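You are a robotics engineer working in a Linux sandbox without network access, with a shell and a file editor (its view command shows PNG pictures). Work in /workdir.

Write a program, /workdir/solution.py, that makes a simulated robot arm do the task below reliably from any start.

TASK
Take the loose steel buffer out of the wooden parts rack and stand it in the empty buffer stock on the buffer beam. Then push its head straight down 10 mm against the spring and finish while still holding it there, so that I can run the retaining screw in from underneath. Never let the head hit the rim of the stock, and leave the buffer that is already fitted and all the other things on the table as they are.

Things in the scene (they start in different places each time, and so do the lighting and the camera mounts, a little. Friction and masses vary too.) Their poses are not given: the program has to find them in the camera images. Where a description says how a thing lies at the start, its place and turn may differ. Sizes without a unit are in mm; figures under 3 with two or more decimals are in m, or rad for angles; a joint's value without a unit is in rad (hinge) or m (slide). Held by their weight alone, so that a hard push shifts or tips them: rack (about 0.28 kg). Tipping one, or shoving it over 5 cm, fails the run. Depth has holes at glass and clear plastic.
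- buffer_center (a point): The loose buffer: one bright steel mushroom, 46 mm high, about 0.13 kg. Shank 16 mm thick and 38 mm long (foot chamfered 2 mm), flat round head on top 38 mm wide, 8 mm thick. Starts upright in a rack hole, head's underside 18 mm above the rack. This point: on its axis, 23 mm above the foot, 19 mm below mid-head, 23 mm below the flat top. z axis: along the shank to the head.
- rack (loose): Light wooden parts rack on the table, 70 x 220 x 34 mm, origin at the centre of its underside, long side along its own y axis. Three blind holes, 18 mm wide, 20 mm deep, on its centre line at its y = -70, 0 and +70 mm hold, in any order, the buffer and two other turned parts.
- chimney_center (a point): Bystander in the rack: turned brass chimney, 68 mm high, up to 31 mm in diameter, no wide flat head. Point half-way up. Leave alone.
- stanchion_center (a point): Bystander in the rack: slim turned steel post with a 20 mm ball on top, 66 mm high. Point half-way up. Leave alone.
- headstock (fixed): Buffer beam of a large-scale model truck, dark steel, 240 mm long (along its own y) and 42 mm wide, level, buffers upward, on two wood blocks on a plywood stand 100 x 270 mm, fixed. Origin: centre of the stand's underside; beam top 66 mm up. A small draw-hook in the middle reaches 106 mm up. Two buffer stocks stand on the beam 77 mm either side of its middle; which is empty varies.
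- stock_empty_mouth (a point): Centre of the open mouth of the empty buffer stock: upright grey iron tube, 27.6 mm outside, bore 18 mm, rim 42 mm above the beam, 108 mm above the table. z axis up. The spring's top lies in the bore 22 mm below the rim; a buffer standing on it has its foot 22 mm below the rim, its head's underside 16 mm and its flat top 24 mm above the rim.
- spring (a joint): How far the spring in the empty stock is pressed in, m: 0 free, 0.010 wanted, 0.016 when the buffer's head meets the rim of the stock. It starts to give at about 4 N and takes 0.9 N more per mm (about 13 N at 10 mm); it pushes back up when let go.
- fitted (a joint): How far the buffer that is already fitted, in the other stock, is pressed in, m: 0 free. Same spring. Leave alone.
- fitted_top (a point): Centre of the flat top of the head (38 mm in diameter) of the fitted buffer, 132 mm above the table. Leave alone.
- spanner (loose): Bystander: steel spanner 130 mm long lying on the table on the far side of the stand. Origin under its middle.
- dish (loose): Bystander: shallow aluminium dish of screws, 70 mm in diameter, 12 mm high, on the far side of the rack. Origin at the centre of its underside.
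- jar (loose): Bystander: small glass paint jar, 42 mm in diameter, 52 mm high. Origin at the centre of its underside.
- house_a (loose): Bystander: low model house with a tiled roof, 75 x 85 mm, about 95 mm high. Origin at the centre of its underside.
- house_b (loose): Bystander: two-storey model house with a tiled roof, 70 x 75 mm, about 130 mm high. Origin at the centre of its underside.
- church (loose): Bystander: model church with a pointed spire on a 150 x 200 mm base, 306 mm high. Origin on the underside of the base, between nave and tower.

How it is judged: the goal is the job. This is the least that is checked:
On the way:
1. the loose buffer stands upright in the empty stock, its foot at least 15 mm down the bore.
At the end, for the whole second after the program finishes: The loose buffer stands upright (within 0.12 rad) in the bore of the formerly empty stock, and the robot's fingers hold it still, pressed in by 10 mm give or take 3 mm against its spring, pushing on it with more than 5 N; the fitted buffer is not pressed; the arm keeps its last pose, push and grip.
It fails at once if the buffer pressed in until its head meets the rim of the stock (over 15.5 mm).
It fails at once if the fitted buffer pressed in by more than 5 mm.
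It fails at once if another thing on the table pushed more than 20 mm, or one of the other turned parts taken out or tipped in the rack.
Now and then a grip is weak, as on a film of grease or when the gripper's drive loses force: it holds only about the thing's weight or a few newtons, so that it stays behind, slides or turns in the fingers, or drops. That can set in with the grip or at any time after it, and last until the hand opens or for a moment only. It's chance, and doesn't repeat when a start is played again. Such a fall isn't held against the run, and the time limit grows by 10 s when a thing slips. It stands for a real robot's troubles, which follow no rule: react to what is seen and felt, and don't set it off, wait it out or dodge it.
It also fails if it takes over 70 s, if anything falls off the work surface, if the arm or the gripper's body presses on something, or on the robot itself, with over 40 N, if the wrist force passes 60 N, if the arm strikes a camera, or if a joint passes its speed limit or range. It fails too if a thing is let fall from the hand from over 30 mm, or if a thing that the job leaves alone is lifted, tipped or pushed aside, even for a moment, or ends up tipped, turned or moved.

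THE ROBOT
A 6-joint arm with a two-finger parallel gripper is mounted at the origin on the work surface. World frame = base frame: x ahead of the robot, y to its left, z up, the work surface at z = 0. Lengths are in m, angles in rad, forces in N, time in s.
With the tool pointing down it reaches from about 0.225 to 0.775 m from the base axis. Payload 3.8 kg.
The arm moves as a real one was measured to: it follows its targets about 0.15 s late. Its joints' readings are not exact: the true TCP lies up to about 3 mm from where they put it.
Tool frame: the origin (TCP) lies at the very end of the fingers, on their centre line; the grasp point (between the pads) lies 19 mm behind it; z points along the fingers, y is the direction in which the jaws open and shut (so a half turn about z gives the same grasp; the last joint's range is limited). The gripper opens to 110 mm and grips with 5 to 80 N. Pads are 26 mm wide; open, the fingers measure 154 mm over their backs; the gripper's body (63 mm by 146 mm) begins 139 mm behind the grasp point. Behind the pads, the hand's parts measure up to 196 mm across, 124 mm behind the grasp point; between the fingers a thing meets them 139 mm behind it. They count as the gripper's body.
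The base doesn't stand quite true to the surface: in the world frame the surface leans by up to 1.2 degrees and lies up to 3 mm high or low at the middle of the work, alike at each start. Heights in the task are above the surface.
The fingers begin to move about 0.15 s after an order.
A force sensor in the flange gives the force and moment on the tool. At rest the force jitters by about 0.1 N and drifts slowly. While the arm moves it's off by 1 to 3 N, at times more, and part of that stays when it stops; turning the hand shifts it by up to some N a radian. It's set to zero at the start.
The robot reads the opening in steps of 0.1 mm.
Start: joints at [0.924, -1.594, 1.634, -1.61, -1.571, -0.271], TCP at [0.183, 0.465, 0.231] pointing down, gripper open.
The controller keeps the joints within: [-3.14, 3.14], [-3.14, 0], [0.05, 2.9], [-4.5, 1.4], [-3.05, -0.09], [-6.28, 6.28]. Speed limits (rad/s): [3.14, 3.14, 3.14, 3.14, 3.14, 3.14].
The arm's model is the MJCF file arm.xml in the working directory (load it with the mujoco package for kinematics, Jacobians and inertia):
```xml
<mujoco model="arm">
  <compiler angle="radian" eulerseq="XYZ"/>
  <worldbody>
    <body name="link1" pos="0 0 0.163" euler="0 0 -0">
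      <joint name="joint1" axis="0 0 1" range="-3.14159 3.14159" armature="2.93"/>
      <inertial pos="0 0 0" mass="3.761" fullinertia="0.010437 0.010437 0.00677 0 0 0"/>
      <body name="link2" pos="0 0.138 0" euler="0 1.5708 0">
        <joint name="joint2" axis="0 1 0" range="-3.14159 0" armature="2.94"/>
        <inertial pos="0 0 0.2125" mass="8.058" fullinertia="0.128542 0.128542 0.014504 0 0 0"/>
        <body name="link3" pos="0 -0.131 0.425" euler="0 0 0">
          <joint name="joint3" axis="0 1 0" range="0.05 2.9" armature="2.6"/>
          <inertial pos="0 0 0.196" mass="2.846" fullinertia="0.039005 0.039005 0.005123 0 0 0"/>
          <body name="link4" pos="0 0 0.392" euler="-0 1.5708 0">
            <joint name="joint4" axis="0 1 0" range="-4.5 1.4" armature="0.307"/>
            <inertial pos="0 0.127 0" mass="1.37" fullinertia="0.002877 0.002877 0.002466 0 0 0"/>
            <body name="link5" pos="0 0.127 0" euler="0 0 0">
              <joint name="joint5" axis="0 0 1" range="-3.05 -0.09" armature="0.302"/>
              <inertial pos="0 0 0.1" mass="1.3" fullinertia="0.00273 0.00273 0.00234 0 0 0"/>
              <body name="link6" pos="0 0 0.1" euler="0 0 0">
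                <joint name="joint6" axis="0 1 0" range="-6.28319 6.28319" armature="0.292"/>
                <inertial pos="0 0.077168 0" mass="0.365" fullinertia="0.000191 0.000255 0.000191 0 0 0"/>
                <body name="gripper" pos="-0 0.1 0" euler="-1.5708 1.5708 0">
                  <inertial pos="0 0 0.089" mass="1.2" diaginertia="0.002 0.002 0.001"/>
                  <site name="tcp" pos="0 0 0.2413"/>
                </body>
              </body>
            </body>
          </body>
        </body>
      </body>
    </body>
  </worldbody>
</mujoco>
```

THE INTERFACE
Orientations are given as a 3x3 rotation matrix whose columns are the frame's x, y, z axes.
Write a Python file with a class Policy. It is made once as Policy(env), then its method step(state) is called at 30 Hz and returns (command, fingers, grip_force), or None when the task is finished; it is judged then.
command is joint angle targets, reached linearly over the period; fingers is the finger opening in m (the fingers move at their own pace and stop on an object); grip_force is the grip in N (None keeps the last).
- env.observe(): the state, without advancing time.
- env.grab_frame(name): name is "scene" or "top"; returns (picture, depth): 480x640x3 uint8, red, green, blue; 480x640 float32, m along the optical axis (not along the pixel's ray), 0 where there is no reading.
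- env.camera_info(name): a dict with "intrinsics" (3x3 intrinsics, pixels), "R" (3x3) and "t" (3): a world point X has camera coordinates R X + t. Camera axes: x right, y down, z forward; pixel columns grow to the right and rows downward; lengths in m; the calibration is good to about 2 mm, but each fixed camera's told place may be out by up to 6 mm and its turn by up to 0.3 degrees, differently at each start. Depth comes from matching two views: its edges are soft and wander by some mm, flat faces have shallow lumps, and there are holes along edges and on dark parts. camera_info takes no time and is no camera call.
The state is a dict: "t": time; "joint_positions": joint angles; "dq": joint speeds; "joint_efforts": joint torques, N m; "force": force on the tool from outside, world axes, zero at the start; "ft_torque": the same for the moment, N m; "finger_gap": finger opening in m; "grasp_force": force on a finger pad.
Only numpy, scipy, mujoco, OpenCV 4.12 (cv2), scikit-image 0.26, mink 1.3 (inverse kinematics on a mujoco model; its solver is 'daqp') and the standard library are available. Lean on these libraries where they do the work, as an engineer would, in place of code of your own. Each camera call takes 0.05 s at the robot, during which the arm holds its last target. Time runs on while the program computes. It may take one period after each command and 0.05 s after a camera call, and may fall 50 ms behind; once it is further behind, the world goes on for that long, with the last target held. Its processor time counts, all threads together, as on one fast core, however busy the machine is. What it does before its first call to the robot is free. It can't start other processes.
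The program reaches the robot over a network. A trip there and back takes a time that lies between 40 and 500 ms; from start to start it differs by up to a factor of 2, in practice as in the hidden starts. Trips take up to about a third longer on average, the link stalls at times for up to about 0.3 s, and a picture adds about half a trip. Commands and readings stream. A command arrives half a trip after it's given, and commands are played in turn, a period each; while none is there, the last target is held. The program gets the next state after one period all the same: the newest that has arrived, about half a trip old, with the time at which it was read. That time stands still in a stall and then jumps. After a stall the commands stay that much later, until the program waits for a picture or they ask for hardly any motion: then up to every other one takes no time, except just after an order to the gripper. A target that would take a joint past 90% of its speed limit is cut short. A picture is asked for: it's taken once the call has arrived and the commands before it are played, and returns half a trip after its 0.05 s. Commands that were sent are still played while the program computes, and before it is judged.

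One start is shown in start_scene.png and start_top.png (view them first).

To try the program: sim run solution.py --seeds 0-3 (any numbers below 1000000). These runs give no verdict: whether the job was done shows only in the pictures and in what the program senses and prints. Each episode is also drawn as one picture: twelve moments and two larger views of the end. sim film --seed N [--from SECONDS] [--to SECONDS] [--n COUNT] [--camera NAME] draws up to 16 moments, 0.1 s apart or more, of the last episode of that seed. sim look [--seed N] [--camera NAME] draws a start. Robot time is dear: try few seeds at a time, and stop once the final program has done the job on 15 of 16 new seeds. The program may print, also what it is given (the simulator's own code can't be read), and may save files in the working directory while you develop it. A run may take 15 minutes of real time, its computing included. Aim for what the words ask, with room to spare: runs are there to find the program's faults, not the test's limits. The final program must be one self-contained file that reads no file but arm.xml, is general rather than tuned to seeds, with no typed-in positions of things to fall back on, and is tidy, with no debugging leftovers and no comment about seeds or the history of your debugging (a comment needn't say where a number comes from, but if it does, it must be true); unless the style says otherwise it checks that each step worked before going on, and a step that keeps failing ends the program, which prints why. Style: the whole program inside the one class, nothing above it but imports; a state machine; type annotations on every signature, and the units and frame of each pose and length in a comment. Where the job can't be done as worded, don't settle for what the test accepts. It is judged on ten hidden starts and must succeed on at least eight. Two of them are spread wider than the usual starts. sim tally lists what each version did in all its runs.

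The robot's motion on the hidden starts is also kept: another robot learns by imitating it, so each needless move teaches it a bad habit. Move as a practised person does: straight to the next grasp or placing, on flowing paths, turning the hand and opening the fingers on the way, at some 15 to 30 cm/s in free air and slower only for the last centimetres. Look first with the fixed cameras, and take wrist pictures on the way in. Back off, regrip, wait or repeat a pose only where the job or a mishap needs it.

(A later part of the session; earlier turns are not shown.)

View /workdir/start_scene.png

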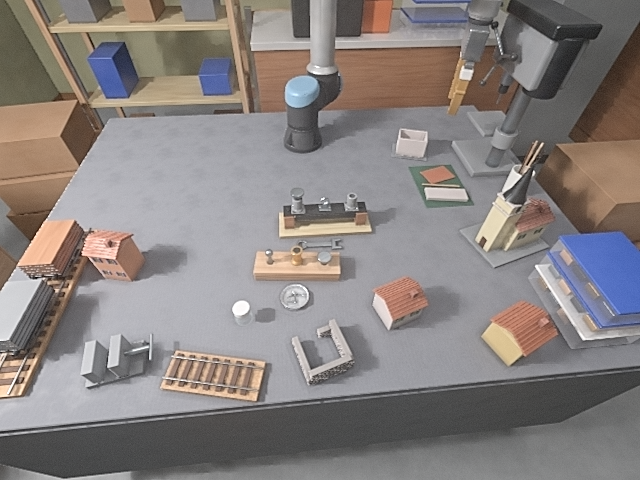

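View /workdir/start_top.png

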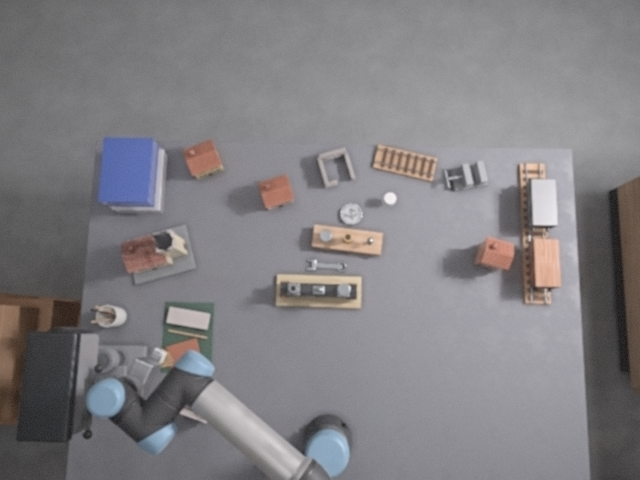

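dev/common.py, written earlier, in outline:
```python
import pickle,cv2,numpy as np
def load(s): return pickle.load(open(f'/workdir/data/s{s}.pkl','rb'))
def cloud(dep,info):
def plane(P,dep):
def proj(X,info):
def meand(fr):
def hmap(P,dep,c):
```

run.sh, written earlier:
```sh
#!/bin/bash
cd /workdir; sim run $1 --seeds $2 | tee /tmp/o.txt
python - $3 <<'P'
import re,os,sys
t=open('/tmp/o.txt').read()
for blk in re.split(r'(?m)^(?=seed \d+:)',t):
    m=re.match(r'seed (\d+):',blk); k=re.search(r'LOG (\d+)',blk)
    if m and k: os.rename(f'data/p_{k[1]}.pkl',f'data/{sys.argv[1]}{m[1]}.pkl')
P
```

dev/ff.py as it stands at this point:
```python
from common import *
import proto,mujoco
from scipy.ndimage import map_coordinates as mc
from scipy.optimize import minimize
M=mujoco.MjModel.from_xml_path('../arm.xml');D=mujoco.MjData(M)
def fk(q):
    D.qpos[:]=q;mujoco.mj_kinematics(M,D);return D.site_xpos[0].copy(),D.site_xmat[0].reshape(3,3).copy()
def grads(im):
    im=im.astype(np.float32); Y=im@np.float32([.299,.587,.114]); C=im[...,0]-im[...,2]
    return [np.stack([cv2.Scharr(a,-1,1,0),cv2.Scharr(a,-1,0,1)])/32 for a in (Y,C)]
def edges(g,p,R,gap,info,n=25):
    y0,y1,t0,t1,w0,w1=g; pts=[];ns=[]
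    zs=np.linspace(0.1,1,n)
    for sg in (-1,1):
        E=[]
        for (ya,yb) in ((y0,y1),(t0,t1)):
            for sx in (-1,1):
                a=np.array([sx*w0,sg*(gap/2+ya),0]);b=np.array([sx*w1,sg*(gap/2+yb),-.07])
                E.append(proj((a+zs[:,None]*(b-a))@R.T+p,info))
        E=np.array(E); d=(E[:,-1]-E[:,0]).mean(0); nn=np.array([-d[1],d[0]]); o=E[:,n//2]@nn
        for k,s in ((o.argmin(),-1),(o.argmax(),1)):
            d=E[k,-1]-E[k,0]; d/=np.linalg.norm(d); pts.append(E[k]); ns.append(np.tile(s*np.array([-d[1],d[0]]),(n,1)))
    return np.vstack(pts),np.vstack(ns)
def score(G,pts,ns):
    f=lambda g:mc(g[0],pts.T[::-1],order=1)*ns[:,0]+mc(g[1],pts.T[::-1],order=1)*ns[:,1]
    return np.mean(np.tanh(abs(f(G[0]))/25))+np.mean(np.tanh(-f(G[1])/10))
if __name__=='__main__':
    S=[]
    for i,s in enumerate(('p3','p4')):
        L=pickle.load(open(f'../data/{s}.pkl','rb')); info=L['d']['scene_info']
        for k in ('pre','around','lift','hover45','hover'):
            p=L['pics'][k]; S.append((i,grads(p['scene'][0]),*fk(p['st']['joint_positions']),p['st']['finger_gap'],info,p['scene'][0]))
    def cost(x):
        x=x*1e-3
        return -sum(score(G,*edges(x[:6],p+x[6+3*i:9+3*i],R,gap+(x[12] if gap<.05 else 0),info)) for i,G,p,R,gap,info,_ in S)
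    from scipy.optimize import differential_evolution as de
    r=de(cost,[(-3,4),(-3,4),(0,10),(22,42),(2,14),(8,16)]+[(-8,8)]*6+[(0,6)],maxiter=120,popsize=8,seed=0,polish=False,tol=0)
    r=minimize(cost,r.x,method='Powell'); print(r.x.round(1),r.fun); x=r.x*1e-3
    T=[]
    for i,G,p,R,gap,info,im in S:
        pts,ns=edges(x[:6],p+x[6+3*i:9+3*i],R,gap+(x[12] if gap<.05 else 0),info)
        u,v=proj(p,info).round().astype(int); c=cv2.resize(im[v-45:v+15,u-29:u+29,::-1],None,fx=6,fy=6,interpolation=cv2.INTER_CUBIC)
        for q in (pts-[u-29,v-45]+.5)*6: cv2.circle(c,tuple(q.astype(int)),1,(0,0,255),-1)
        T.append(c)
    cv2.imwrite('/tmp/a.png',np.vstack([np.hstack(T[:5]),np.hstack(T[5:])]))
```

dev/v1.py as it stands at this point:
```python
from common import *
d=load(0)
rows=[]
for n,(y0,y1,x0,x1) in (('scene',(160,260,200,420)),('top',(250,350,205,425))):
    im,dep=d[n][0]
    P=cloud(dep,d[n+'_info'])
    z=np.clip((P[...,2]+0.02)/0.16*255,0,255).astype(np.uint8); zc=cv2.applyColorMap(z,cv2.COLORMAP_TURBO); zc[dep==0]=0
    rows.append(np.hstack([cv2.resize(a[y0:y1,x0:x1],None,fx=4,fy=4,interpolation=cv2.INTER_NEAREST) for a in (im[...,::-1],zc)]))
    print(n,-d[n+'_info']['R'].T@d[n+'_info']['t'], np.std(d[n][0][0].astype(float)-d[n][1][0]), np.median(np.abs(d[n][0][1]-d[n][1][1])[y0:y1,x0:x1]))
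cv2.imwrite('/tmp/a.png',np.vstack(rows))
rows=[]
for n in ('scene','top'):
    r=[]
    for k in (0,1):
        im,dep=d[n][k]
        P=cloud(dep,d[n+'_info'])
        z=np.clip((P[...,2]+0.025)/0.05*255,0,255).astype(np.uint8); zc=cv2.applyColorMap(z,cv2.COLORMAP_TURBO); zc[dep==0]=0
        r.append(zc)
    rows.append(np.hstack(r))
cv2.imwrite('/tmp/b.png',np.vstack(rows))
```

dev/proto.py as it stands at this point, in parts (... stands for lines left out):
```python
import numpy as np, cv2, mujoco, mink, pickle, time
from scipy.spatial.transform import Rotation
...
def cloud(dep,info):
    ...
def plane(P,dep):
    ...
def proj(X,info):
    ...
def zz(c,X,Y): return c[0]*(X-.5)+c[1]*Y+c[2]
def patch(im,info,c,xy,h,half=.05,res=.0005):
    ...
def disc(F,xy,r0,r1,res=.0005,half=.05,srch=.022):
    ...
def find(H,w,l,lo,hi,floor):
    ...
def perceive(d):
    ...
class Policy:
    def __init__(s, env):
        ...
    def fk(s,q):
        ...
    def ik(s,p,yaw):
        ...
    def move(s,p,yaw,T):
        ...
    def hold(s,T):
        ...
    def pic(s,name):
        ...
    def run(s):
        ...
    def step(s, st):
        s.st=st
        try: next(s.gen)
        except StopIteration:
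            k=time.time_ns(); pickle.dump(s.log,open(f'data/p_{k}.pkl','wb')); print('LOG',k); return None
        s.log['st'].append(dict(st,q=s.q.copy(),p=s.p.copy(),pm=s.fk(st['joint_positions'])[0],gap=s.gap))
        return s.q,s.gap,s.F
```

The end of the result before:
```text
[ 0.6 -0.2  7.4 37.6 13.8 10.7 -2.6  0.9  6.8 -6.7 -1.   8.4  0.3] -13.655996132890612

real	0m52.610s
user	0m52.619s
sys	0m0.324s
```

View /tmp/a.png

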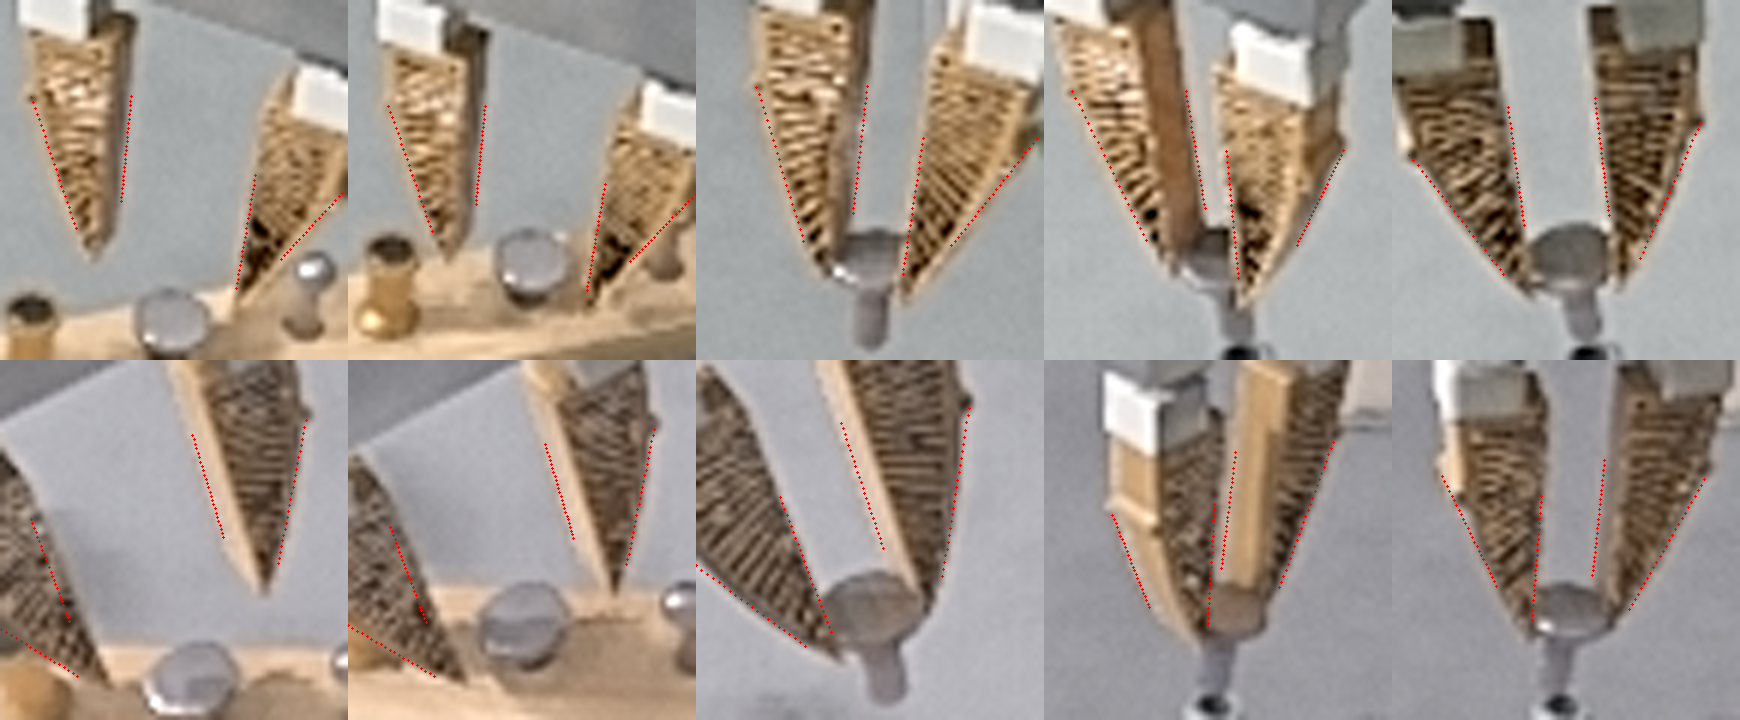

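```bash
cd /workdir; cat > solution.py <<'E'
"""Fit the loose buffer into the empty buffer stock and hold it pressed in by 10 mm."""
from typing import Any, Generator, Optional

import cv2
import mink
import mujoco
import numpy as np
from scipy import ndimage
from scipy.spatial.transform import Rotation


class Policy:
    RATE = 30.0
    HEAD_RADIUS, HEAD_THICKNESS, SHANK_RADIUS, BUFFER_HEIGHT = 0.019, 0.008, 0.008, 0.046
    RACK_TOP, RACK_FOOT, RACK_HOLES = 0.034, 0.014, (-0.07, 0.0, 0.07)
    RIM, BORE_RADIUS, STOCK_RADIUS, STOCKS = 0.108, 0.009, 0.0138, (-0.077, 0.077)
    SPRING_TOP = 0.086
    OPENING, SQUEEZE, GRIP = 0.054, 0.020, 40.0
    TIP_DROP = 0.016
    CELL, CELLS, MAP_CORNER = 0.004, 300, np.array([-0.1, -0.6])
    UP = np.array([0.0, 0.0, 1.0])

    def __init__(self, env: Any) -> None:
        cv2.setNumThreads(1)
        self.env = env
        model = mujoco.MjModel.from_xml_path("arm.xml")
        self.commanded, self.measured = mink.Configuration(model), mink.Configuration(model)
        self.ik_task = mink.FrameTask("tcp", "site", 1.0, 1.0)
        self.state = env.observe()
        self.commanded.update(self.state["joint_positions"])
        self.fingers = self.state["finger_gap"]
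        self.cameras = {}
        self.phase = "survey"
        self.running = self.survey()

    def step(self, state):
        self.state = state
        while self.phase != "done":
            try:
                next(self.running)
                return self.commanded.q.copy(), self.fingers, self.GRIP
            except StopIteration as ended:
                self.phase = ended.value
                if self.phase != "done":
                    self.running = getattr(self, self.phase)()
        return None

    # ---- states
    def survey(self):
        frames = {name: self.env.grab_frame(name) for name in ("scene", "top")}
        self.level_cameras(frames)
        self.map_heights(frames["top"][1])
        self.find_parts(frames)
        self.position, self.rotation = self.hand_pose()
        return "approach"
        yield

    def approach(self):
        tip = self.head - self.TIP_DROP * self.UP
        rotation = self.hand_rotation(tip, self.OPENING)
        self.fingers = self.OPENING
        yield from self.follow(self.arch(self.position, tip + self.camera_to_arm + 0.05 * self.UP, rotation, 0.0), rotation)
        return "grasp"

    def grasp(self):
        picture, _ = yield from self.still_picture()
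        self.sight_fingers(picture)
        tip = self.head - self.TIP_DROP * self.UP + self.camera_to_arm
        yield from self.follow(self.bezier([self.position, tip + 0.04 * self.UP, tip + 0.03 * self.UP, tip]), speed=0.12)
        self.fingers = self.SQUEEZE
        for _ in range(45):
            yield
            if self.state["grasp_force"] > 0.8 * self.GRIP:
                break
        self.foot_to_tcp = tip - (self.head - self.BUFFER_HEIGHT * self.UP)
        return "carry"

    def carry(self):
        out = self.position + 0.022 * self.UP
        goal = self.mouth + 0.012 * self.UP + self.foot_to_tcp
        rotation = self.hand_rotation(self.mouth, 0.038)
        path = np.vstack([np.linspace(self.position, out, 20)[:-1], self.arch(out, goal, rotation, self.BUFFER_HEIGHT - self.TIP_DROP)])
        yield from self.follow(path, rotation)
        return "align"

    def align(self):
        picture, _ = yield from self.still_picture()
        self.sight_buffer(picture)
        return "insert"

    # ---- motion
    def hand_pose(self):
        self.measured.update(self.state["joint_positions"])
        pose = self.table.inverse() @ self.measured.get_transform_frame_to_world("tcp", "site")
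        return pose.translation().copy(), Rotation.from_matrix(pose.rotation().as_matrix())

    def command(self, position, rotation=None):
        self.position, self.rotation = position, self.rotation if rotation is None else rotation
        pose = mink.SE3.from_rotation_and_translation(mink.SO3.from_matrix(self.rotation.as_matrix()), position)
        self.ik_task.set_target(self.table @ pose)
        for _ in range(3):
            self.commanded.integrate_inplace(mink.solve_ik(self.commanded, [self.ik_task], 1.0, "daqp", 1e-8), 1.0)

    def follow(self, path, rotation=None, speed=0.28):
        arc = np.r_[0.0, np.cumsum(np.linalg.norm(np.diff(path, axis=0), axis=1))]
        start = self.rotation
        turn = np.zeros(3) if rotation is None else (rotation * start.inv()).as_rotvec()
        cruise = max(arc[-1] / speed, np.linalg.norm(turn) / 1.0, 0.15)
        pace = np.ones(int(np.ceil(cruise * self.RATE)))
        pace = np.convolve(pace, np.hanning(int(8 + 45 * arc[-1] / cruise)))[1:-1]
        for share in np.cumsum(pace) / pace.sum():
            point = np.array([np.interp(share * arc[-1], arc, axis) for axis in path.T])
            self.command(point, Rotation.from_rotvec(turn * self.turn_share(share)) * start)
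            yield

    @staticmethod
    def turn_share(share):
        u = np.clip((share - 0.05) / 0.85, 0.0, 1.0)
        return u * u * (3 - 2 * u)

    @staticmethod
    def bezier(points):
        u = np.linspace(0.0, 1.0, 120)[:, None]
        return (1 - u) ** 3 * points[0] + 3 * u * (1 - u) ** 2 * points[1] + 3 * u * u * (1 - u) * points[2] + u ** 3 * points[3]

    def hand_points(self, opening, load):
        points = [(x, side * (opening / 2 + y), -z) for x in (-0.013, 0.013) for side in (-1, 1)
                  for y, z in ((0.0, 0.0), (0.015, 0.02), (0.024, 0.04), (0.033, 0.06), (0.043, 0.08))]
        points += [(x, y, -0.143) for x in (-0.032, 0.0, 0.032) for y in np.linspace(-0.074, 0.074, 7)]
        return np.array(points + [(0.0, 0.0, load)])

    def headroom(self, points, margin):
        size = 2 * round(margin / self.CELL) + 1
        heights = cv2.dilate(self.heights, cv2.getStructuringElement(cv2.MORPH_ELLIPSE, (size, size)))
        cells = np.clip(np.round((points[..., :2] - self.MAP_CORNER) / self.CELL).astype(int), 0, self.CELLS - 1)
        return points[..., 2] - heights[cells[..., 0], cells[..., 1]]

    def arch(self, start, goal, rotation, load):
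        hand = self.hand_points(self.OPENING, load)
        turn = (rotation * self.rotation.inv()).as_rotvec()
        for top in np.arange(goal[2] + 0.04, 0.45, 0.015):
            path = self.bezier([start, np.r_[start[:2], max(top, start[2])], np.r_[goal[:2], top], goal])
            arc = np.r_[0.0, np.cumsum(np.linalg.norm(np.diff(path, axis=0), axis=1))]
            turns = (Rotation.from_rotvec(np.outer(self.turn_share(arc / arc[-1]), turn)) * self.rotation).as_matrix()
            under_way = np.minimum(*(np.linalg.norm((path - end)[:, :2], axis=1) for end in (start, goal))) > 0.03
            points = path[:, None] + np.einsum("nij,kj->nki", turns, hand)
            if np.all(self.headroom(points[under_way], 0.02) > 0.022):
                break
        return path

    def hand_rotation(self, tip, opening):
        sight = tip - self.cameras["scene"][2]
        facing = np.arctan2(sight[1], sight[0])
        ahead = self.rotation.as_matrix()[:, 0]
        facing += np.pi * np.round((np.arctan2(ahead[1], ahead[0]) - facing) / np.pi)
        upper = self.hand_points(opening, 0.0)
        upper = upper[upper[:, 2] < -0.05]
        for margin in (0.025, 0.015, 0.005):
            for offset in sorted(np.radians(np.arange(-60, 61, 10)), key=abs):
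                rotation = Rotation.from_euler("xz", [np.pi, facing + offset])
                if self.headroom(tip + rotation.apply(upper), margin).min() > 0.01:
                    return rotation
        return Rotation.from_euler("xz", [np.pi, facing])

    def still_picture(self):
        for _ in range(5):
            yield
        frame = self.env.grab_frame("scene")
        self.state = self.env.observe()
        return frame

    # ---- cameras
    def cloud(self, name, depth):
        intrinsics, axes, centre = self.cameras[name]
        rows, columns = np.nonzero(depth)
        rays = np.c_[columns, rows, np.ones(len(rows))] @ (axes.T @ np.linalg.inv(intrinsics)).T
        return centre + rays * depth[rows, columns, None]

    def project(self, name, points):
        intrinsics, axes, centre = self.cameras[name]
        seen = (points - centre) @ (intrinsics @ axes).T
        return seen[..., :2] / seen[..., 2:]

    def level_cameras(self, frames):
        middle = np.array([0.5, 0.0, 0.0])
        planes = {}
        for name, (_, depth) in frames.items():
            info = self.env.camera_info(name)
            self.cameras[name] = (info["intrinsics"], info["R"], -info["R"].T @ info["t"])
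            points = self.cloud(name, depth)[::4] - middle
            points = points[np.all(np.abs(points) < (0.35, 0.5, 0.03), axis=1)]
            terms, flat = np.c_[points[:, :2], np.ones(len(points))], np.ones(len(points), bool)
            for _ in range(8):
                planes[name] = np.linalg.lstsq(terms[flat], points[flat, 2], rcond=None)[0]
                misfit = np.abs(points[:, 2] - terms @ planes[name])
                flat = misfit < 3.7 * np.median(misfit)

        def surface(plane):
            lean = mink.SO3.exp(np.array([plane[1], -plane[0], 0.0]))
            return mink.SE3.from_rotation_and_translation(lean, middle + plane[2] * self.UP - lean @ middle)

        mean = np.mean(list(planes.values()), axis=0)
        self.table = surface(np.r_[mean[:2], 0.35 * mean[2]])
        for name, (intrinsics, axes, centre) in self.cameras.items():
            own = surface(planes[name])
            self.cameras[name] = (intrinsics, axes @ own.rotation().as_matrix(),
                                  np.r_[(self.table.inverse() @ centre)[:2], (own.inverse() @ centre)[2]])

    def map_heights(self, depth):
        points = self.cloud("top", depth)
        self.measured.update(self.state["joint_positions"])
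        joints = np.vstack([self.measured.data.xpos, self.measured.data.site_xpos])
        arm = np.linspace(joints[:-1], joints[1:], 8).reshape(-1, 3)
        from scipy.spatial import cKDTree
        tall = np.flatnonzero(points[:, 2] > 0.14)
        points = np.delete(points, tall[cKDTree(arm[:, :2]).query(points[tall, :2])[0] < 0.11], axis=0)
        cells = np.round((points[:, :2] - self.MAP_CORNER) / self.CELL).astype(int)
        inside = np.all((cells >= 0) & (cells < self.CELLS), axis=1)
        index = cells[inside] @ (self.CELLS, 1)
        total, count = (cv2.GaussianBlur(np.bincount(index, weights, self.CELLS ** 2).reshape(self.CELLS, -1), (0, 0), 0.8)
                        for weights in (points[inside, 2], np.ones(len(index))))
        self.heights = (total / np.maximum(count, 1e-6)).astype(np.float32)

    def find_bar(self, width, length, low, high):
        def box(mask, border):
            size = (int((length + border) / self.CELL) | 1, int((width + border) / self.CELL) | 1)
            return cv2.boxFilter(mask.astype(np.float32), -1, size, normalize=False)

        best = (0.0, np.zeros(3), np.zeros(3))
        everywhere = np.ones_like(self.heights)
        full = box(everywhere, 0.0)[0, 0] * (box(everywhere, 0.036) - box(everywhere, 0.008))[0, 0]
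        for degrees in range(-90, 90, 3):
            turn = cv2.getRotationMatrix2D((self.CELLS / 2, self.CELLS / 2), degrees, 1.0)
            heights = cv2.warpAffine(self.heights, turn, self.heights.shape, flags=cv2.INTER_LINEAR | cv2.WARP_INVERSE_MAP)
            around = heights < low
            fit = box(~around & (heights < high), 0.0) * (box(around, 0.036) - box(around, 0.008)) / full
            _, score, _, cell = cv2.minMaxLoc(fit)
            if score > best[0]:
                centre = self.MAP_CORNER + self.CELL * (turn @ (*cell, 1.0))[::-1]
                best = (score, np.r_[centre, 0.0], np.array([turn[1, 0], turn[0, 0], 0.0]))
        return best

    def find_spot(self, name, image, near, radius, surround, reach):
        step = 0.0005
        axis = np.arange(-round((reach + surround) / step), round((reach + surround) / step) + 1) * step
        grid = np.stack(np.meshgrid(axis, axis, [0.0]), axis=-1)[:, :, 0]
        view = cv2.remap(image, self.project(name, near + grid).astype(np.float32), None, cv2.INTER_CUBIC)
        distance = np.linalg.norm(grid, axis=-1)
        disc, ring = distance < radius, (distance >= radius) & (distance < surround)
        contrast = cv2.filter2D(view, -1, disc / disc.sum() - ring / ring.sum())
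        best = np.unravel_index(np.where(distance < reach, contrast, -np.inf).argmax(), contrast.shape)
        return float(contrast[best]), near + grid[best]

    def find_parts(self, frames):
        shade = {name: -cv2.cvtColor(picture, cv2.COLOR_RGB2GRAY).astype(np.float32) for name, (picture, _) in frames.items()}
        colour = frames["top"][0].astype(np.float32)
        grey = (colour[..., 2] - colour[..., 0]) / (colour.sum(axis=-1) + 1.0)
        _, beam, along = self.find_bar(0.042, 0.24, 0.045, 0.145)
        _, mouth_top = max((self.find_spot("top", shade["top"], beam + along * y + self.RIM * self.UP, 0.008, 0.014, 0.015) for y in self.STOCKS), key=lambda f: f[0])
        _, self.mouth = self.find_spot("scene", shade["scene"], mouth_top, self.BORE_RADIUS, self.STOCK_RADIUS, 0.025)
        _, rack, along = self.find_bar(0.07, 0.22, 0.02, 0.085)
        top = (self.RACK_FOOT + self.BUFFER_HEIGHT) * self.UP
        _, head_top = max((self.find_spot("top", grey, rack + along * y + top - 0.004 * self.UP, 0.019, 0.025, 0.015) for y in self.RACK_HOLES), key=lambda f: f[0])
        self.head = head_top + 0.004 * self.UP + self.mouth - mouth_top
        self.camera_to_arm = (mouth_top - self.mouth) / 2
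        outline = self.outline([self.cylinder(self.head, self.HEAD_RADIUS, self.HEAD_THICKNESS)], [self.cylinder(self.head - 0.02 * self.UP, self.SHANK_RADIUS, 0.006)])
        shift, score = self.match(frames["scene"][0], *outline, 1.5)
        self.head_fix = self.explain(self.head, shift, 0.0015, 0.0)
        self.dbg = (frames["scene"][0], outline[0], shift, score)
        self.head = self.head + self.head_fix

    def cylinder(self, top, radius, length):
        angles = np.linspace(0.0, 2 * np.pi, 32, endpoint=False)
        circle = top + radius * np.c_[np.cos(angles), np.sin(angles), np.zeros(32)]
        return np.vstack([circle, circle - length * self.UP])

    def finger_solids(self):
        position, rotation = self.hand_pose()
        gap = self.state["finger_gap"] / 2
        return [position - self.camera_to_arm + rotation.apply(
            [(x * half, side * (gap + y), -z) for x in (-1, 1) for half, z, thickness in ((0.008, 0.0, 0.003), (0.0125, 0.02, 0.0125), (0.0125, 0.078, 0.0375)) for y in (0.0, thickness)])
            for side in (-1, 1)]

    def outline(self, solids, covers):
        hulls = [cv2.convexHull(self.project("scene", solid).astype(np.float32)) for solid in solids + covers]
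        points, normals = [], []
        for hull in hulls[:len(solids)]:
            corners = np.vstack([hull[:, 0], hull[0]])
            sides = np.diff(corners, axis=0)
            arc = np.r_[0.0, np.cumsum(np.linalg.norm(sides, axis=1))]
            for s in np.arange(0.0, arc[-1], 0.7):
                i = np.searchsorted(arc, s, "right") - 1
                along = sides[i] / (arc[i + 1] - arc[i])
                point = corners[i] + along * (s - arc[i])
                if all(cv2.pointPolygonTest(other, tuple(map(float, point)), True) < -0.7 for other in hulls if other is not hull):
                    points.append(point)
                    normals.append((along[1], -along[0]))
        return np.array(points), np.array(normals)

    def match(self, picture, points, normals, reach, orange=0.0):
        zoom = 6
        corner = np.floor(points.min(axis=0) - reach - 3)
        size = ((np.ptp(points, axis=0) + 2 * reach + 8) * zoom).astype(int)
        to_picture = np.array([[1 / zoom, 0.0, corner[0]], [0.0, 1 / zoom, corner[1]]])
        crop = cv2.warpAffine(picture.astype(np.float32), to_picture, tuple(size), flags=cv2.INTER_CUBIC | cv2.WARP_INVERSE_MAP)
        crop = cv2.GaussianBlur(crop, (0, 0), 0.3 * zoom)
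        light = np.gradient(cv2.cvtColor(crop, cv2.COLOR_RGB2GRAY), 1 / zoom)
        tint = np.gradient(crop[..., 0] - crop[..., 2], 1 / zoom)
        n = int(reach * zoom)
        score = np.zeros((2 * n + 1, 2 * n + 1), np.float32)
        for (u, v), (nu, nv) in zip(np.round((points - corner) * zoom).astype(int), normals.astype(np.float32)):
            window = np.s_[v - n:v + n + 1, u - n:u + n + 1]
            score += np.tanh(np.abs(light[1][window] * nu + light[0][window] * nv) / 35.0)
            if orange:
                score -= orange * np.tanh((tint[1][window] * nu + tint[0][window] * nv) / 12.0)
        self.score_map = score / len(points)
        _, best, _, cell = cv2.minMaxLoc(score)
        return (np.array(cell) - n) / zoom, best / len(points)

    def explain(self, point, shift, sideways, upward, noise=(0.15, 0.2)):
        jacobian = (self.project("scene", point + 0.001 * np.eye(3)) - self.project("scene", point)).T / 0.001
        spread = np.diag([sideways, sideways, upward]) ** 2
        return spread @ jacobian.T @ np.linalg.solve(jacobian @ spread @ jacobian.T + np.diag(noise) ** 2, shift)

    def sight_fingers(self, picture):
        solids = self.finger_solids()
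        position, rotation = self.hand_pose()
        roots = [solid + rotation.apply([0, 0, -0.004]) for solid in (s[[4, 5, 10, 11]] for s in solids)]
        roots = [np.vstack([r + rotation.apply([0, 0, 0.008]), r]) for r in roots]
        outline = self.outline(solids, roots)
        shift, score = self.match(picture, *outline, 4.5, 1.0)
        fix = self.explain(position, shift, 0.003, 0.002, (0.15, 0.6))
        self.dbg = (picture, outline[0], shift, score)
        print("fingers", shift, score, fix * 1e3)
        self.camera_to_arm = self.camera_to_arm - fix

    def sight_buffer(self, picture):
        foot = self.hand_pose()[0] - self.foot_to_tcp
        top = foot + self.BUFFER_HEIGHT * self.UP
        shank = np.vstack([self.cylinder(top - 0.008 * self.UP, self.SHANK_RADIUS, 0.036), self.cylinder(foot, 0.006, 0.0)])
        outline = self.outline([self.cylinder(top, self.HEAD_RADIUS, self.HEAD_THICKNESS), shank], self.finger_solids() + [self.cylinder(self.mouth, self.STOCK_RADIUS, 0.03)])
        shift, score = self.match(picture, *outline, 2.5)
        fix = self.explain(foot, shift, 0.002, 0.0007)
        self.dbg = (picture, outline[0], shift, score)
        print("buffer", shift, score, fix * 1e3)
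        self.foot_to_tcp = self.foot_to_tcp - fix
E
cat > dev/off.py <<'E'
import sys,os; sys.path.insert(0,'/workdir'); sys.path.insert(0,'/workdir/dev'); os.chdir('/workdir')
from common import *
import solution,time
np.set_printoptions(precision=1,suppress=True,linewidth=180)
class Env:
    def __init__(s,d): s.d=d
    def observe(s): return s.d['s0']
    def grab_frame(s,n): f=s.d[n]; return f[0] if isinstance(f,list) else f
    def camera_info(s,n): return s.d[n+'_info']
def tile(dbg,half=20,z=6):
    im,pts,sh,sc=dbg; u,v=((pts.min(0)+pts.max(0))/2).round().astype(int)
    c=cv2.resize(im[v-half:v+half,u-half:u+half,::-1],None,fx=z,fy=z,interpolation=cv2.INTER_CUBIC)
    for q in (pts+sh-[u-half,v-half]+.5)*z: cv2.circle(c,tuple(q.astype(int)),1,(0,0,255),-1)
    cv2.putText(c,f'{sc:.2f}',(3,14),0,.5,(0,255,255)); return c
def sheet(T,n,f='/tmp/a.png'):
    T=T+[T[0]*0]*(-len(T)%n); cv2.imwrite(f,np.vstack([np.hstack(T[i:i+n]) for i in range(0,len(T),n)]))
if __name__=='__main__':
    T=[];HM=[]
    for s in range(14):
        P=solution.Policy(Env(load(s))); t=time.process_time(); P.step(P.state)
        rot=P.hand_rotation(P.head-.016*P.UP,.054); sight=P.head-P.cameras['scene'][2]
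        path=P.arch(P.position,P.head+.034*P.UP,rot,0); p2=P.arch(P.head+.006*P.UP,P.mouth+.042*P.UP,rot,.03)
        print(s,round(time.process_time()-t,2),P.head*1e3,P.mouth*1e3,P.head_fix*1e3,P.camera_to_arm*1e3,np.degrees(rot.as_euler('xyz')[2]-np.arctan2(sight[1],sight[0])).round(),path[:,2].max().round(3),p2[:,2].max().round(3))
        T.append(tile(P.dbg,12,10)); h=cv2.applyColorMap(np.clip(P.heights/.32*255,0,255).astype(np.uint8),cv2.COLORMAP_TURBO)
        for q in np.vstack([path,p2]): i,j=((q[:2]-P.MAP_CORNER)/P.CELL).astype(int); h[i,j]=255
        HM.append(h)
    sheet(T,7); sheet(HM,5,'/tmp/b.png')
E
python dev/off.py
```

View /tmp/a.png

View /tmp/b.png

```text
0 1.11 [460.9 -86.5  60. ] [466.  246.3 108. ] [ 0.5 -0.5  0. ] [2.3 2.3 0. ] 0.0 0.237 0.174
1 1.12 [621.  200.3  60. ] [ 613.4 -298.8  108. ] [-0.5  0.2  0. ] [-2.7  5.3  0. ] -180.0 0.239 0.174
2 1.06 [ 474.2 -267.    60. ] [473.   82.7 108. ] [1.3 2.2 0. ] [2.5 0.8 0. ] 0.0 0.238 0.174
3 1.09 [549.5 159.6  60. ] [595.  -68.4 108. ] [-0.2  1.8  0. ] [ 0.7 -1.8  0. ] 0.0 0.239 0.174
4 1.3 [ 649.4 -195.1   60. ] [500.1 168.3 108. ] [4.1 0.8 0. ] [-3.3  0.8  0. ] 0.0 0.238 0.174
5 1.32 [618.7 298.1  60. ] [427.9 -69.6 108. ] [-1.3  3.5  0. ] [-1.   0.5  0. ] -180.0 0.239 0.184
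6 1.27 [ 521.6 -171.1   60. ] [533.3 170.4 108. ] [ 3.3 -1.4  0. ] [0.2 0.3 0. ] 0.0 0.242 0.174
7 1.14 [636.  281.1  60. ] [557.1 -29.1 108. ] [ 2.3 -0.9  0. ] [-3.2 -0.5  0. ] -180.0 0.241 0.174
8 1.3 [ 521.4 -155.5   60. ] [468.2 251.  108. ] [ 2.9 -2.2  0. ] [-0.3 -4.   0. ] 0.0 0.241 0.195
9 1.29 [452.8 282.   60. ] [ 587.5 -197.2  108. ] [-1.   0.8  0. ] [4.7 2.5 0. ] -180.0 0.238 0.184
10 1.22 [ 550.4 -189.7   60. ] [646.2  63.8 108. ] [1.8 2.4 0. ] [ 0.  -3.3  0. ] 0.0 0.239 0.174
11 1.27 [ 400.  -328.7   60. ] [459.8   2.5 108. ] [0.8 3.6 0. ] [-5.3  1.2  0. ] 0.0 0.239 0.174
12 1.26 [602.2 202.   60. ] [576.5 -81.5 108. ] [-1.4  0.8  0. ] [ 0.2 -0.5  0. ] -180.0 0.242 0.174
13 1.21 [466.2 240.   60. ] [ 606.9 -173.2  108. ] [ 1.4 -1.4  0. ] [ 6.2 -0.8  0. ] -180.0 0.242 0.174
```

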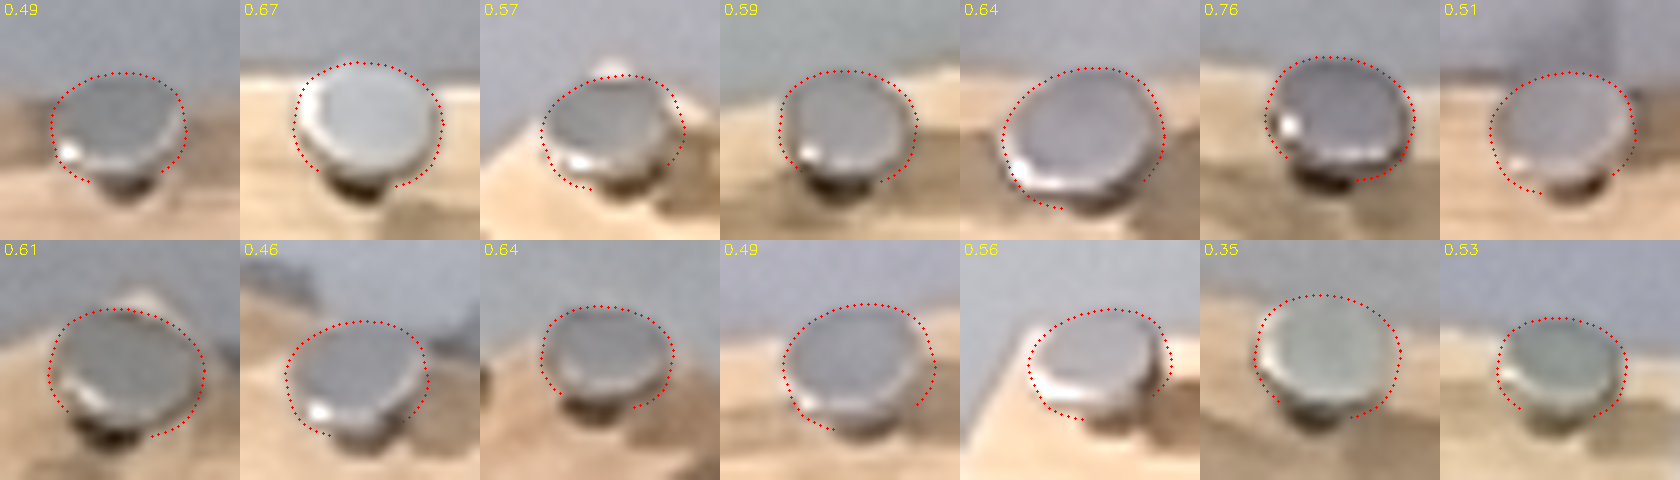

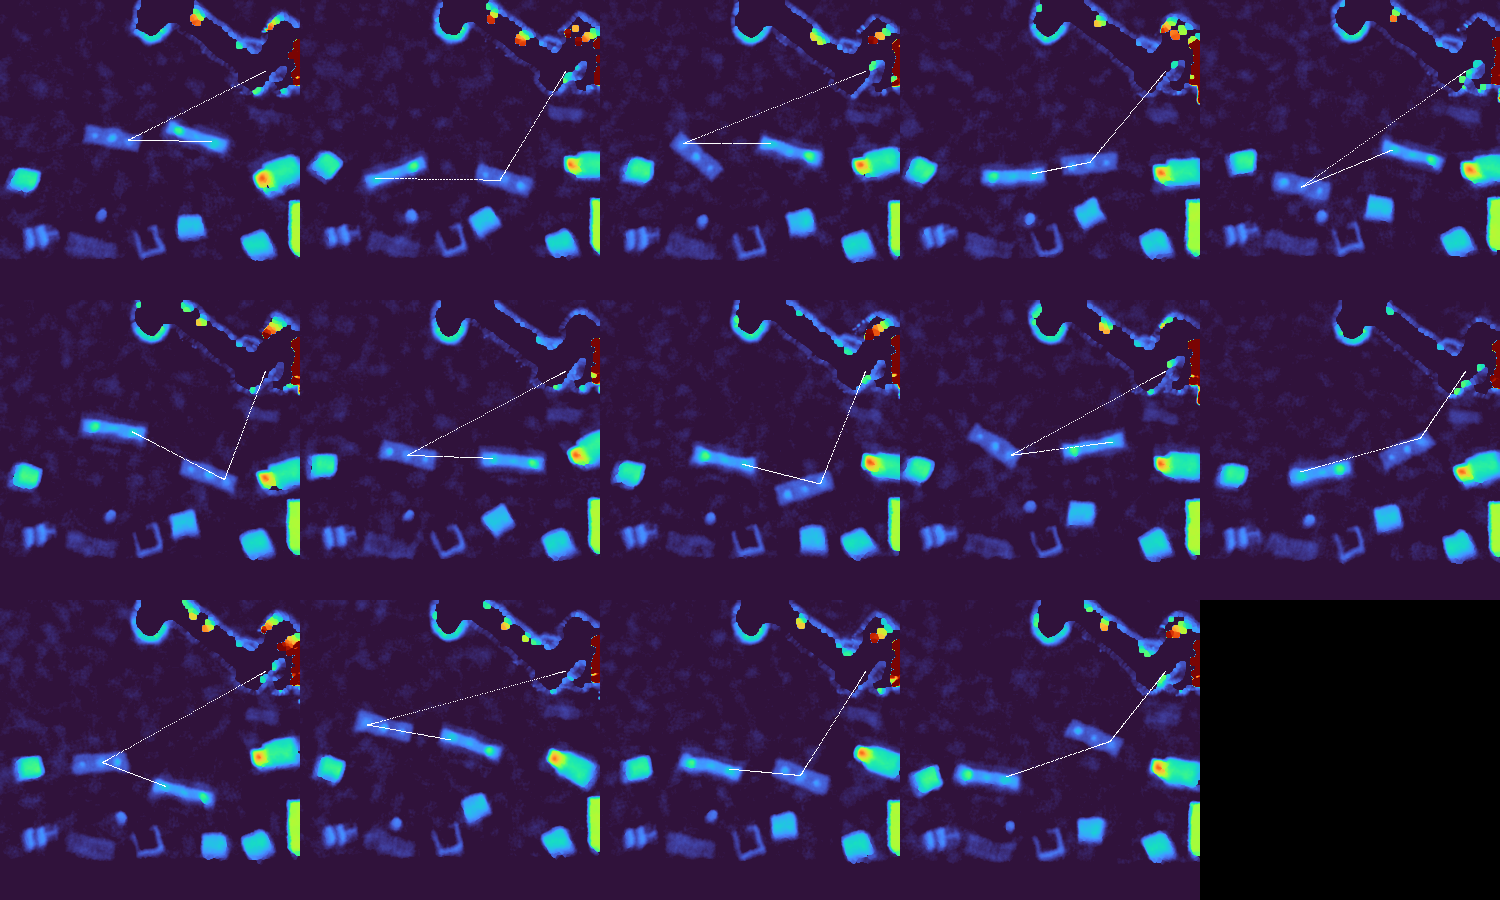

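```bash
cd /workdir; cat > dev/h1.py <<'E'
from off import *
Ps=[]
for s in range(14):
    d=load(s); P=solution.Policy(Env(d)); P.step(P.state); P.h0=P.head-P.head_fix; P.im=d['scene'][0][0]; P.d=d; Ps.append(P)
for r,c,ct in [(19,0,0),(19,1,1),(19,2,2),(19,3,3),(18.5,2,2),(18,2,2),(18,0,0),(19,4,1),(19,1,4),(17.5,1,1)]:
    F=[];S=[]
    for P in Ps:
        h=P.h0; U=P.UP*1e-3
        sol=np.vstack([P.cylinder(h,(r-c)*1e-3,0),P.cylinder(h-c*U,r*1e-3,(8-c-ct)*1e-3),P.cylinder(h-8*U,(r-ct)*1e-3,0)])
        o=P.outline([sol],[P.cylinder(h-20*U,.008,.006)]); sh,sc=P.match(P.im,*o,1.5)
        F.append(P.explain(h,sh,.1,0)*1e3);S.append(sc)
    F=np.array(F); print(r,c,ct,np.mean(S).round(3),F.mean(0),F.std(0),F[:,1])
# straightness of the far table edge (top) and near edge (scene)
from scipy.ndimage import gaussian_filter
for n in ('top','scene'):
  for s in (0,4,7):
    d=load(s); P=Ps[s]; im=gaussian_filter(meand(d[n])[0].astype(float),(.7,.7,0))
    ys=np.arange(-.7,.7,.01); xs=np.arange(.85,1.0,.0005)
    X=np.stack(np.broadcast_arrays(xs[None],ys[:,None],0.),-1)
    v=cv2.remap(im.astype(np.float32),P.project(n,X).astype(np.float32),None,cv2.INTER_CUBIC)
    g=np.abs(np.gradient(gaussian_filter(v,(1,2,0)),axis=1)).sum(-1); x0=g.sum(0).argmax(); g[:,:max(x0-20,0)]=0;g[:,x0+20:]=0
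    print(n,xs[g.argmax(1)][::8]*1e3)
E
python dev/h1.py
```

```text
19 0 0 0.562 [1.2 0.8 0. ] [2.1 2.  0. ] [-0.5  0.2  2.4  2.   0.9  4.  -1.5 -1.1 -2.3  1.   2.6  3.9  0.9 -1.7]
19 1 1 0.579 [0.7 0.8 0. ] [2.6 2.  0. ] [-0.5  0.8  1.9  2.   0.5  4.4 -1.9 -0.9 -2.8  1.2  2.2  3.4  2.2 -1.4]
19 2 2 0.577 [-0.5  0.7  0. ] [2.3 1.7 0. ] [-0.8  0.8 -1.4  1.7  0.1  4.4 -1.8 -0.3 -0.9  1.2  1.7  3.3  1.8 -0.3]
19 3 3 0.598 [-1.3  0.7  0. ] [2.2 2.  0. ] [-0.8  0.8  0.   1.7  0.1  5.7 -1.8  1.  -2.7  1.6  0.4  2.6  1.6 -0.8]
18.5 2 2 0.592 [-1.3  0.6  0. ] [2.3 1.9 0. ] [-0.8  0.4  0.   1.7 -0.3  5.1 -1.4  0.8 -2.7  0.4  0.9  3.6  1.6 -0.5]
18 2 2 0.606 [-1.7  0.6  0. ] [2.4 2.2 0. ] [-0.8 -1.4  0.3  1.7 -0.8  6.  -1.8  1.2 -2.7  0.4  0.9  4.   1.3 -0.5]
18 0 0 0.582 [0.2 0.7 0. ] [2.4 1.9 0. ] [-1.   0.4  1.9  1.1  1.3  4.4 -1.4 -1.8 -1.4  1.2  1.7  3.8  1.3 -1.4]
19 4 1 0.581 [-2.3  0.7  0. ] [2. 2. 0.] [-0.7  1.4 -0.1  2.1 -0.4  5.1 -1.8  1.7 -3.2  1.7 -0.   2.4  2.2 -0.1]
19 1 4 0.587 [0.3 0.2 0. ] [2.3 1.7 0. ] [-0.9  0.  -0.9  1.4  0.1  4.9 -1.5  0.1 -2.3  0.7  0.9  0.7  1.3 -1.2]
17.5 1 1 0.597 [-1.4  0.6  0. ] [2.1 2.3 0. ] [-0.8  3.2  0.8  1.7  1.7  5.5 -1.8 -0.6 -2.7  0.4  0.9  4.  -2.4 -0.8]
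top [875.  883.  883.  883.  873.  881.  864.5 863.5 872.5 883.  873.  863.5 883.  863.5 863.5 875.5 867.  868.5]
top [933.5 932.5 932.5 932.  931.5 933.5 926.  936.  935.5 924.5 936.5 936.5 938.5 938.  944.  929.5 943.  944. ]
top [888.5 886.  889.5 884.  884.  902.  903.5 886.  887.  889.5 894.5 895.5 903.5 890.5 903.5 903.5 892.5 891.5]
scene [850.  946.  946.  946.  946.5 946.5 947.  947.5 947.5 948.  948.  948.  948.5 948.5 949.  949.  949.5 949.5]
scene [850.  946.5 950.  950.  950.  949.  949.5 949.5 948.5 948.5 948.  948.  947.5 947.5 947.5 948.  947.5 947. ]
scene [850.  949.5 949.5 950.  950.  950.  950.5 951.  950.5 951.  951.  951.5 951.  951.5 951.5 952.  952.  952.5]
```

```bash
cd /workdir; python - <<'E'
s=open('solution.py').read()
a=s.index('        points = self.cloud("top", depth)\n'); b=s.index('        cells = np.round((points[:, :2] - self.MAP_CORNER)')
s=s[:a]+'''        intrinsics, _, centre = self.cameras["top"]
        self.measured.update(self.state["joint_positions"])
        joints = np.vstack([self.measured.data.xpos, self.measured.data.site_xpos])
        depth = depth.copy()
        for point in np.linspace(joints[:-1], joints[1:], 8).reshape(-1, 3):
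            radius = 0.11 * intrinsics[0, 0] / (centre[2] - point[2])
            cv2.circle(depth, tuple(self.project("top", point).astype(int)), int(radius), 0.0, -1)
        points = self.cloud("top", depth)
'''+s[b:]
s=s.replace('''self.outline([self.cylinder(self.head, self.HEAD_RADIUS, self.HEAD_THICKNESS)], [''','''self.outline([self.head_solid(self.head)], [''')
s=s.replace('*outline, 1.5)','*outline, 2.0, -0.5)').replace("self.explain(self.head, shift, 0.0015, 0.0)","self.explain(self.head, shift, 0.002, 0.0, (0.15, 0.4))")
s=s.replace('self.cylinder(top, self.HEAD_RADIUS, self.HEAD_THICKNESS), shank','self.head_solid(top), shank')
s=s.replace('''    def finger_solids(''','''    def head_solid(self, top):
        return np.vstack([self.cylinder(top, self.HEAD_RADIUS - 0.002, self.HEAD_THICKNESS),
                          self.cylinder(top - 0.002 * self.UP, self.HEAD_RADIUS, self.HEAD_THICKNESS - 0.004)])

    def finger_solids(''')
open('solution.py','w').write(s)
E
cat > dev/probe_tail.py <<'E'

Base=Policy
import pickle,time,copy
class Policy(Base):
    def __init__(s,env):
        s.log=dict(st=[],pics=[],d={}); outer=s
        class E:
            def observe(_): return env.observe()
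            def camera_info(_,n): i=env.camera_info(n); s.log['d'][n+'_info']=i; return i
            def grab_frame(_,n):
                f=env.grab_frame(n); s.log['d'].setdefault(n,f)
                s.log['pics'].append(dict(cam=n,f=f,ph=s.phase,st=env.observe(),vars=copy.deepcopy({k:v for k,v in s.__dict__.items() if k in('head','mouth','camera_to_arm','foot_to_tcp','position','rotation')}))); return f
        s.log['d']['s0']=env.observe()
        super().__init__(E())
    def step(s,st):
        r=super().step(st)
        if r is None:
            k=time.time_ns(); pickle.dump(s.log,open(f'data/p_{k}.pkl','wb')); print('LOG',k)
        else: s.log['st'].append(dict(st,ph=s.phase,p=s.position.copy(),pm=s.hand_pose()[0],gap=s.fingers))
        return r
    def avg(s,n,w=0):
        F=[];P=[]
        for _ in range(w): yield
        for _ in range(n):
            yield
            F.append(s.state['force']);P.append(s.hand_pose()[0])
        return np.mean(F,0),np.mean(P,0)
    def insert(s):
        np.set_printoptions(precision=2,suppress=True)
        if s.state['finger_gap']<.028: print('LOST'); return 'done'
        aim=s.mouth+s.foot_to_tcp; s.log['aim']=aim
        yield from s.follow(np.linspace(s.position,aim+.004*s.UP,5),speed=.05)
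        f0,_=yield from s.avg(6,8)
        while s.position[2]>aim[2]-.012:
            yield
            if s.state['force'][2]-f0[2]>9: print('RIM',(s.hand_pose()[0]-aim)*1e3,s.state['force']-f0); yield from s.avg(20); return 'done'
            s.command(s.position-.007/30*s.UP)
        c=s.position.copy(); s.phase='probe'; res=[]
        for ax in (0,1):
            for sg in (1,-1):
                for i in range(70):
                    p=s.position.copy(); p[ax]+=sg*.004/30; s.command(p); yield
                    if -sg*(s.state['force']-f0)[ax]>5: break
                f,p=yield from s.avg(5,8); res.append((f-f0,p-aim)); print(ax,sg,f-f0,(p-aim)*1e3)
            p=s.position.copy(); p[ax]=aim[ax]+(res[-1][1][ax]+res[-2][1][ax])/2
            yield from s.follow(np.linspace(s.position,p,5),speed=.01); yield from s.avg(8)
        s.log['truth']=s.position.copy(); print('TRUTH-AIM',(s.position-aim)[:2]*1e3); s.phase='press'
        while s.position[2]>aim[2]-.033:
            s.command(s.position-.008/30*s.UP); yield
        f,p=yield from s.avg(10,10); print('END',f-f0,(p-aim)*1e3)
        yield from s.still_picture()
        f,p=yield from s.avg(10,20); print('END',f-f0,(p-aim)*1e3)
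        return 'done'
E
cat solution.py dev/probe_tail.py > dev/probe.py; python dev/off.py | cut -c1-200; dev/run.sh dev/probe.py 0-3 q
```

```text
0 1.13 [460.7 -87.   60. ] [466.  246.3 108. ] [ 0.3 -0.9  0. ] [2.3 2.3 0. ] 0.0 0.237 0.174
1 1.59 [620.9 200.8  60. ] [ 613.4 -298.8  108. ] [-0.6  0.7  0. ] [-2.7  5.3  0. ] -180.0 0.239 0.174
2 1.48 [ 472.8 -270.5   60. ] [473.   82.7 108. ] [-0.1 -1.3  0. ] [2.5 0.8 0. ] -0.0 0.238 0.174
3 0.87 [547.9 159.2  60. ] [595.  -68.4 108. ] [-1.8  1.4  0. ] [ 0.7 -1.8  0. ] 0.0 0.239 0.174
4 1.0 [ 647.9 -195.9   60. ] [500.1 168.3 108. ] [2.6 0.  0. ] [-3.3  0.8  0. ] -0.0 0.238 0.174
5 1.12 [619.3 298.5  60. ] [427.9 -69.6 108. ] [-0.7  3.9  0. ] [-1.   0.5  0. ] -180.0 0.239 0.184
6 1.05 [ 519.2 -171.5   60. ] [533.3 170.4 108. ] [ 1.  -1.8  0. ] [0.2 0.3 0. ] -0.0 0.242 0.174
7 1.05 [635.3 281.8  60. ] [557.1 -29.1 108. ] [ 1.6 -0.2  0. ] [-3.2 -0.5  0. ] -180.0 0.241 0.174
8 1.2 [ 519.6 -155.5   60. ] [468.2 251.  108. ] [ 1.  -2.2  0. ] [-0.3 -4.   0. ] -0.0 0.241 0.195
9 1.18 [452.7 282.1  60. ] [ 587.5 -197.2  108. ] [-1.1  0.8  0. ] [4.7 2.5 0. ] -180.0 0.238 0.184
10 1.27 [ 549.2 -190.5   60. ] [646.2  63.8 108. ] [0.6 1.7 0. ] [ 0.  -3.3  0. ] -0.0 0.239 0.174
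11 1.43 [ 399.3 -329.1   60. ] [459.8   2.5 108. ] [0.1 3.2 0. ] [-5.3  1.2  0. ] 0.0 0.239 0.174
12 1.25 [604.5 201.5  60. ] [576.5 -81.5 108. ] [0.8 0.2 0. ] [ 0.2 -0.5  0. ] -180.0 0.242 0.174
13 1.34 [464.3 241.   60. ] [ 606.9 -173.2  108. ] [-0.5 -0.3  0. ] [ 6.2 -0.8  0. ] -180.0 0.242 0.174
seed 0: ran (11.5 s, 0.28 s of it while the program computed)
  peaks (forces smoothed over 0.04 s; joint_speed as a share of its limit): {'wrist_N': 21.97, 'joint_speed': 0.36}
  printed:
    fingers [ 1.         -1.16666667] 1.2506251220703124 [-1.93673303  2.95646118  0.89040504]
    buffer [-0.16666667 -0.33333333] 0.5476660379549352 [-1.1206024  -0.16355277  0.14670433]
    RIM [ 0.2   0.01 -0.97] [-2.04 -0.66  9.33]
    LOG 1799224948004748851
seed 1: ran (27.77 s, 0.27 s of it while the program computed)
  peaks (forces smoothed over 0.04 s; joint_speed as a share of its limit): {'wrist_N': 14.68, 'joint_speed': 0.57}
  printed:
    fingers [ 1.66666667 -2.16666667] 1.5540047847863399 [-2.59230785  5.01004185  2.09358225]
    buffer [1.16666667 0.        ] 0.9276806024404672 [ 0.33705649  2.46990069 -0.15465419]
    0 1 [-5.88  3.32  1.79] [  6.27   0.53 -12.57]
    0 -1 [ 3.6  -1.66 -0.25] [ -1.79  -0.15 -11.98]
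    1 1 [ 1.85 -9.46 -1.33] [  2.21   2.75 -11.94]
    1 -1 [-3.22  9.01  1.62] [  1.94  -1.82 -12.64]
    TRUTH-AIM [2.24 0.47]
    END [-3.3   2.58 15.36] [  2.61   0.26 -31.77]
    END [-3.34  2.62 15.34] [  2.61   0.26 -31.78]
    LOG 1799224984739991752
seed 2: ran (27.68 s, 0.27 s of it while the program computed)
  peaks (forces smoothed over 0.04 s; joint_speed as a share of its limit): {'wrist_N': 23.44, 'joint_speed': 0.33}
  printed:
    fingers [ 2.         -0.16666667] 1.6467726858038652 [-0.41431622  5.1413438  -0.58711233]
    buffer [-0.5 -0.5] 0.7907192881514387 [-1.7842846  -1.04363279  0.23139351]
    0 1 [-5.42 -1.86  1.5 ] [  5.19  -0.17 -12.46]
    0 -1 [2.38 0.59 0.73] [ -3.02  -0.02 -12.02]
    1 1 [-2.05 -8.93  1.35] [  0.9    1.9  -12.19]
    1 -1 [ 0.43 10.54  0.25] [  1.    -2.49 -12.21]
    TRUTH-AIM [ 1.09 -0.3 ]
    END [-14.06   3.54  20.27] [  0.41   0.16 -32.69]
    END [-14.12   3.41  20.28] [  0.41   0.16 -32.7 ]
    LOG 1799224986577444176
seed 3: ran (26.4 s, 0.27 s of it while the program computed)
  peaks (forces smoothed over 0.04 s; joint_speed as a share of its limit): {'wrist_N': 27.6, 'joint_speed': 0.31}
  printed:
    fingers [-0.66666667 -1.16666667] 1.3590087890625 [-2.53723877 -1.27755504  0.93610325]
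    buffer [0.33333333 0.        ] 0.8792866032298018 [ 0.11762857  0.79902017 -0.01378554]
    0 1 [-5.1   2.2   1.35] [  7.72   0.31 -12.44]
    0 -1 [ 1.38  1.14 -0.18] [ -0.75   0.14 -12.14]
    1 1 [-1.55 -8.06 -0.03] [  3.23   2.92 -12.17]
    1 -1 [-1.29  8.22  1.45] [  3.24  -1.05 -12.4 ]
    TRUTH-AIM [3.48 0.93]
    END [-17.53   4.7   21.99] [  2.53   1.15 -32.32]
    END [-17.63   4.75  22.05] [  2.54   1.15 -32.32]
    LOG 1799224981883131847
seed 0 drawn, picture: /workdir/pics/film_20_0.png
seed 1 drawn, picture: /workdir/pics/film_20_1.png
seed 2 drawn, picture: /workdir/pics/film_20_2.png
seed 3 drawn, picture: /workdir/pics/film_20_3.png
4 run
```

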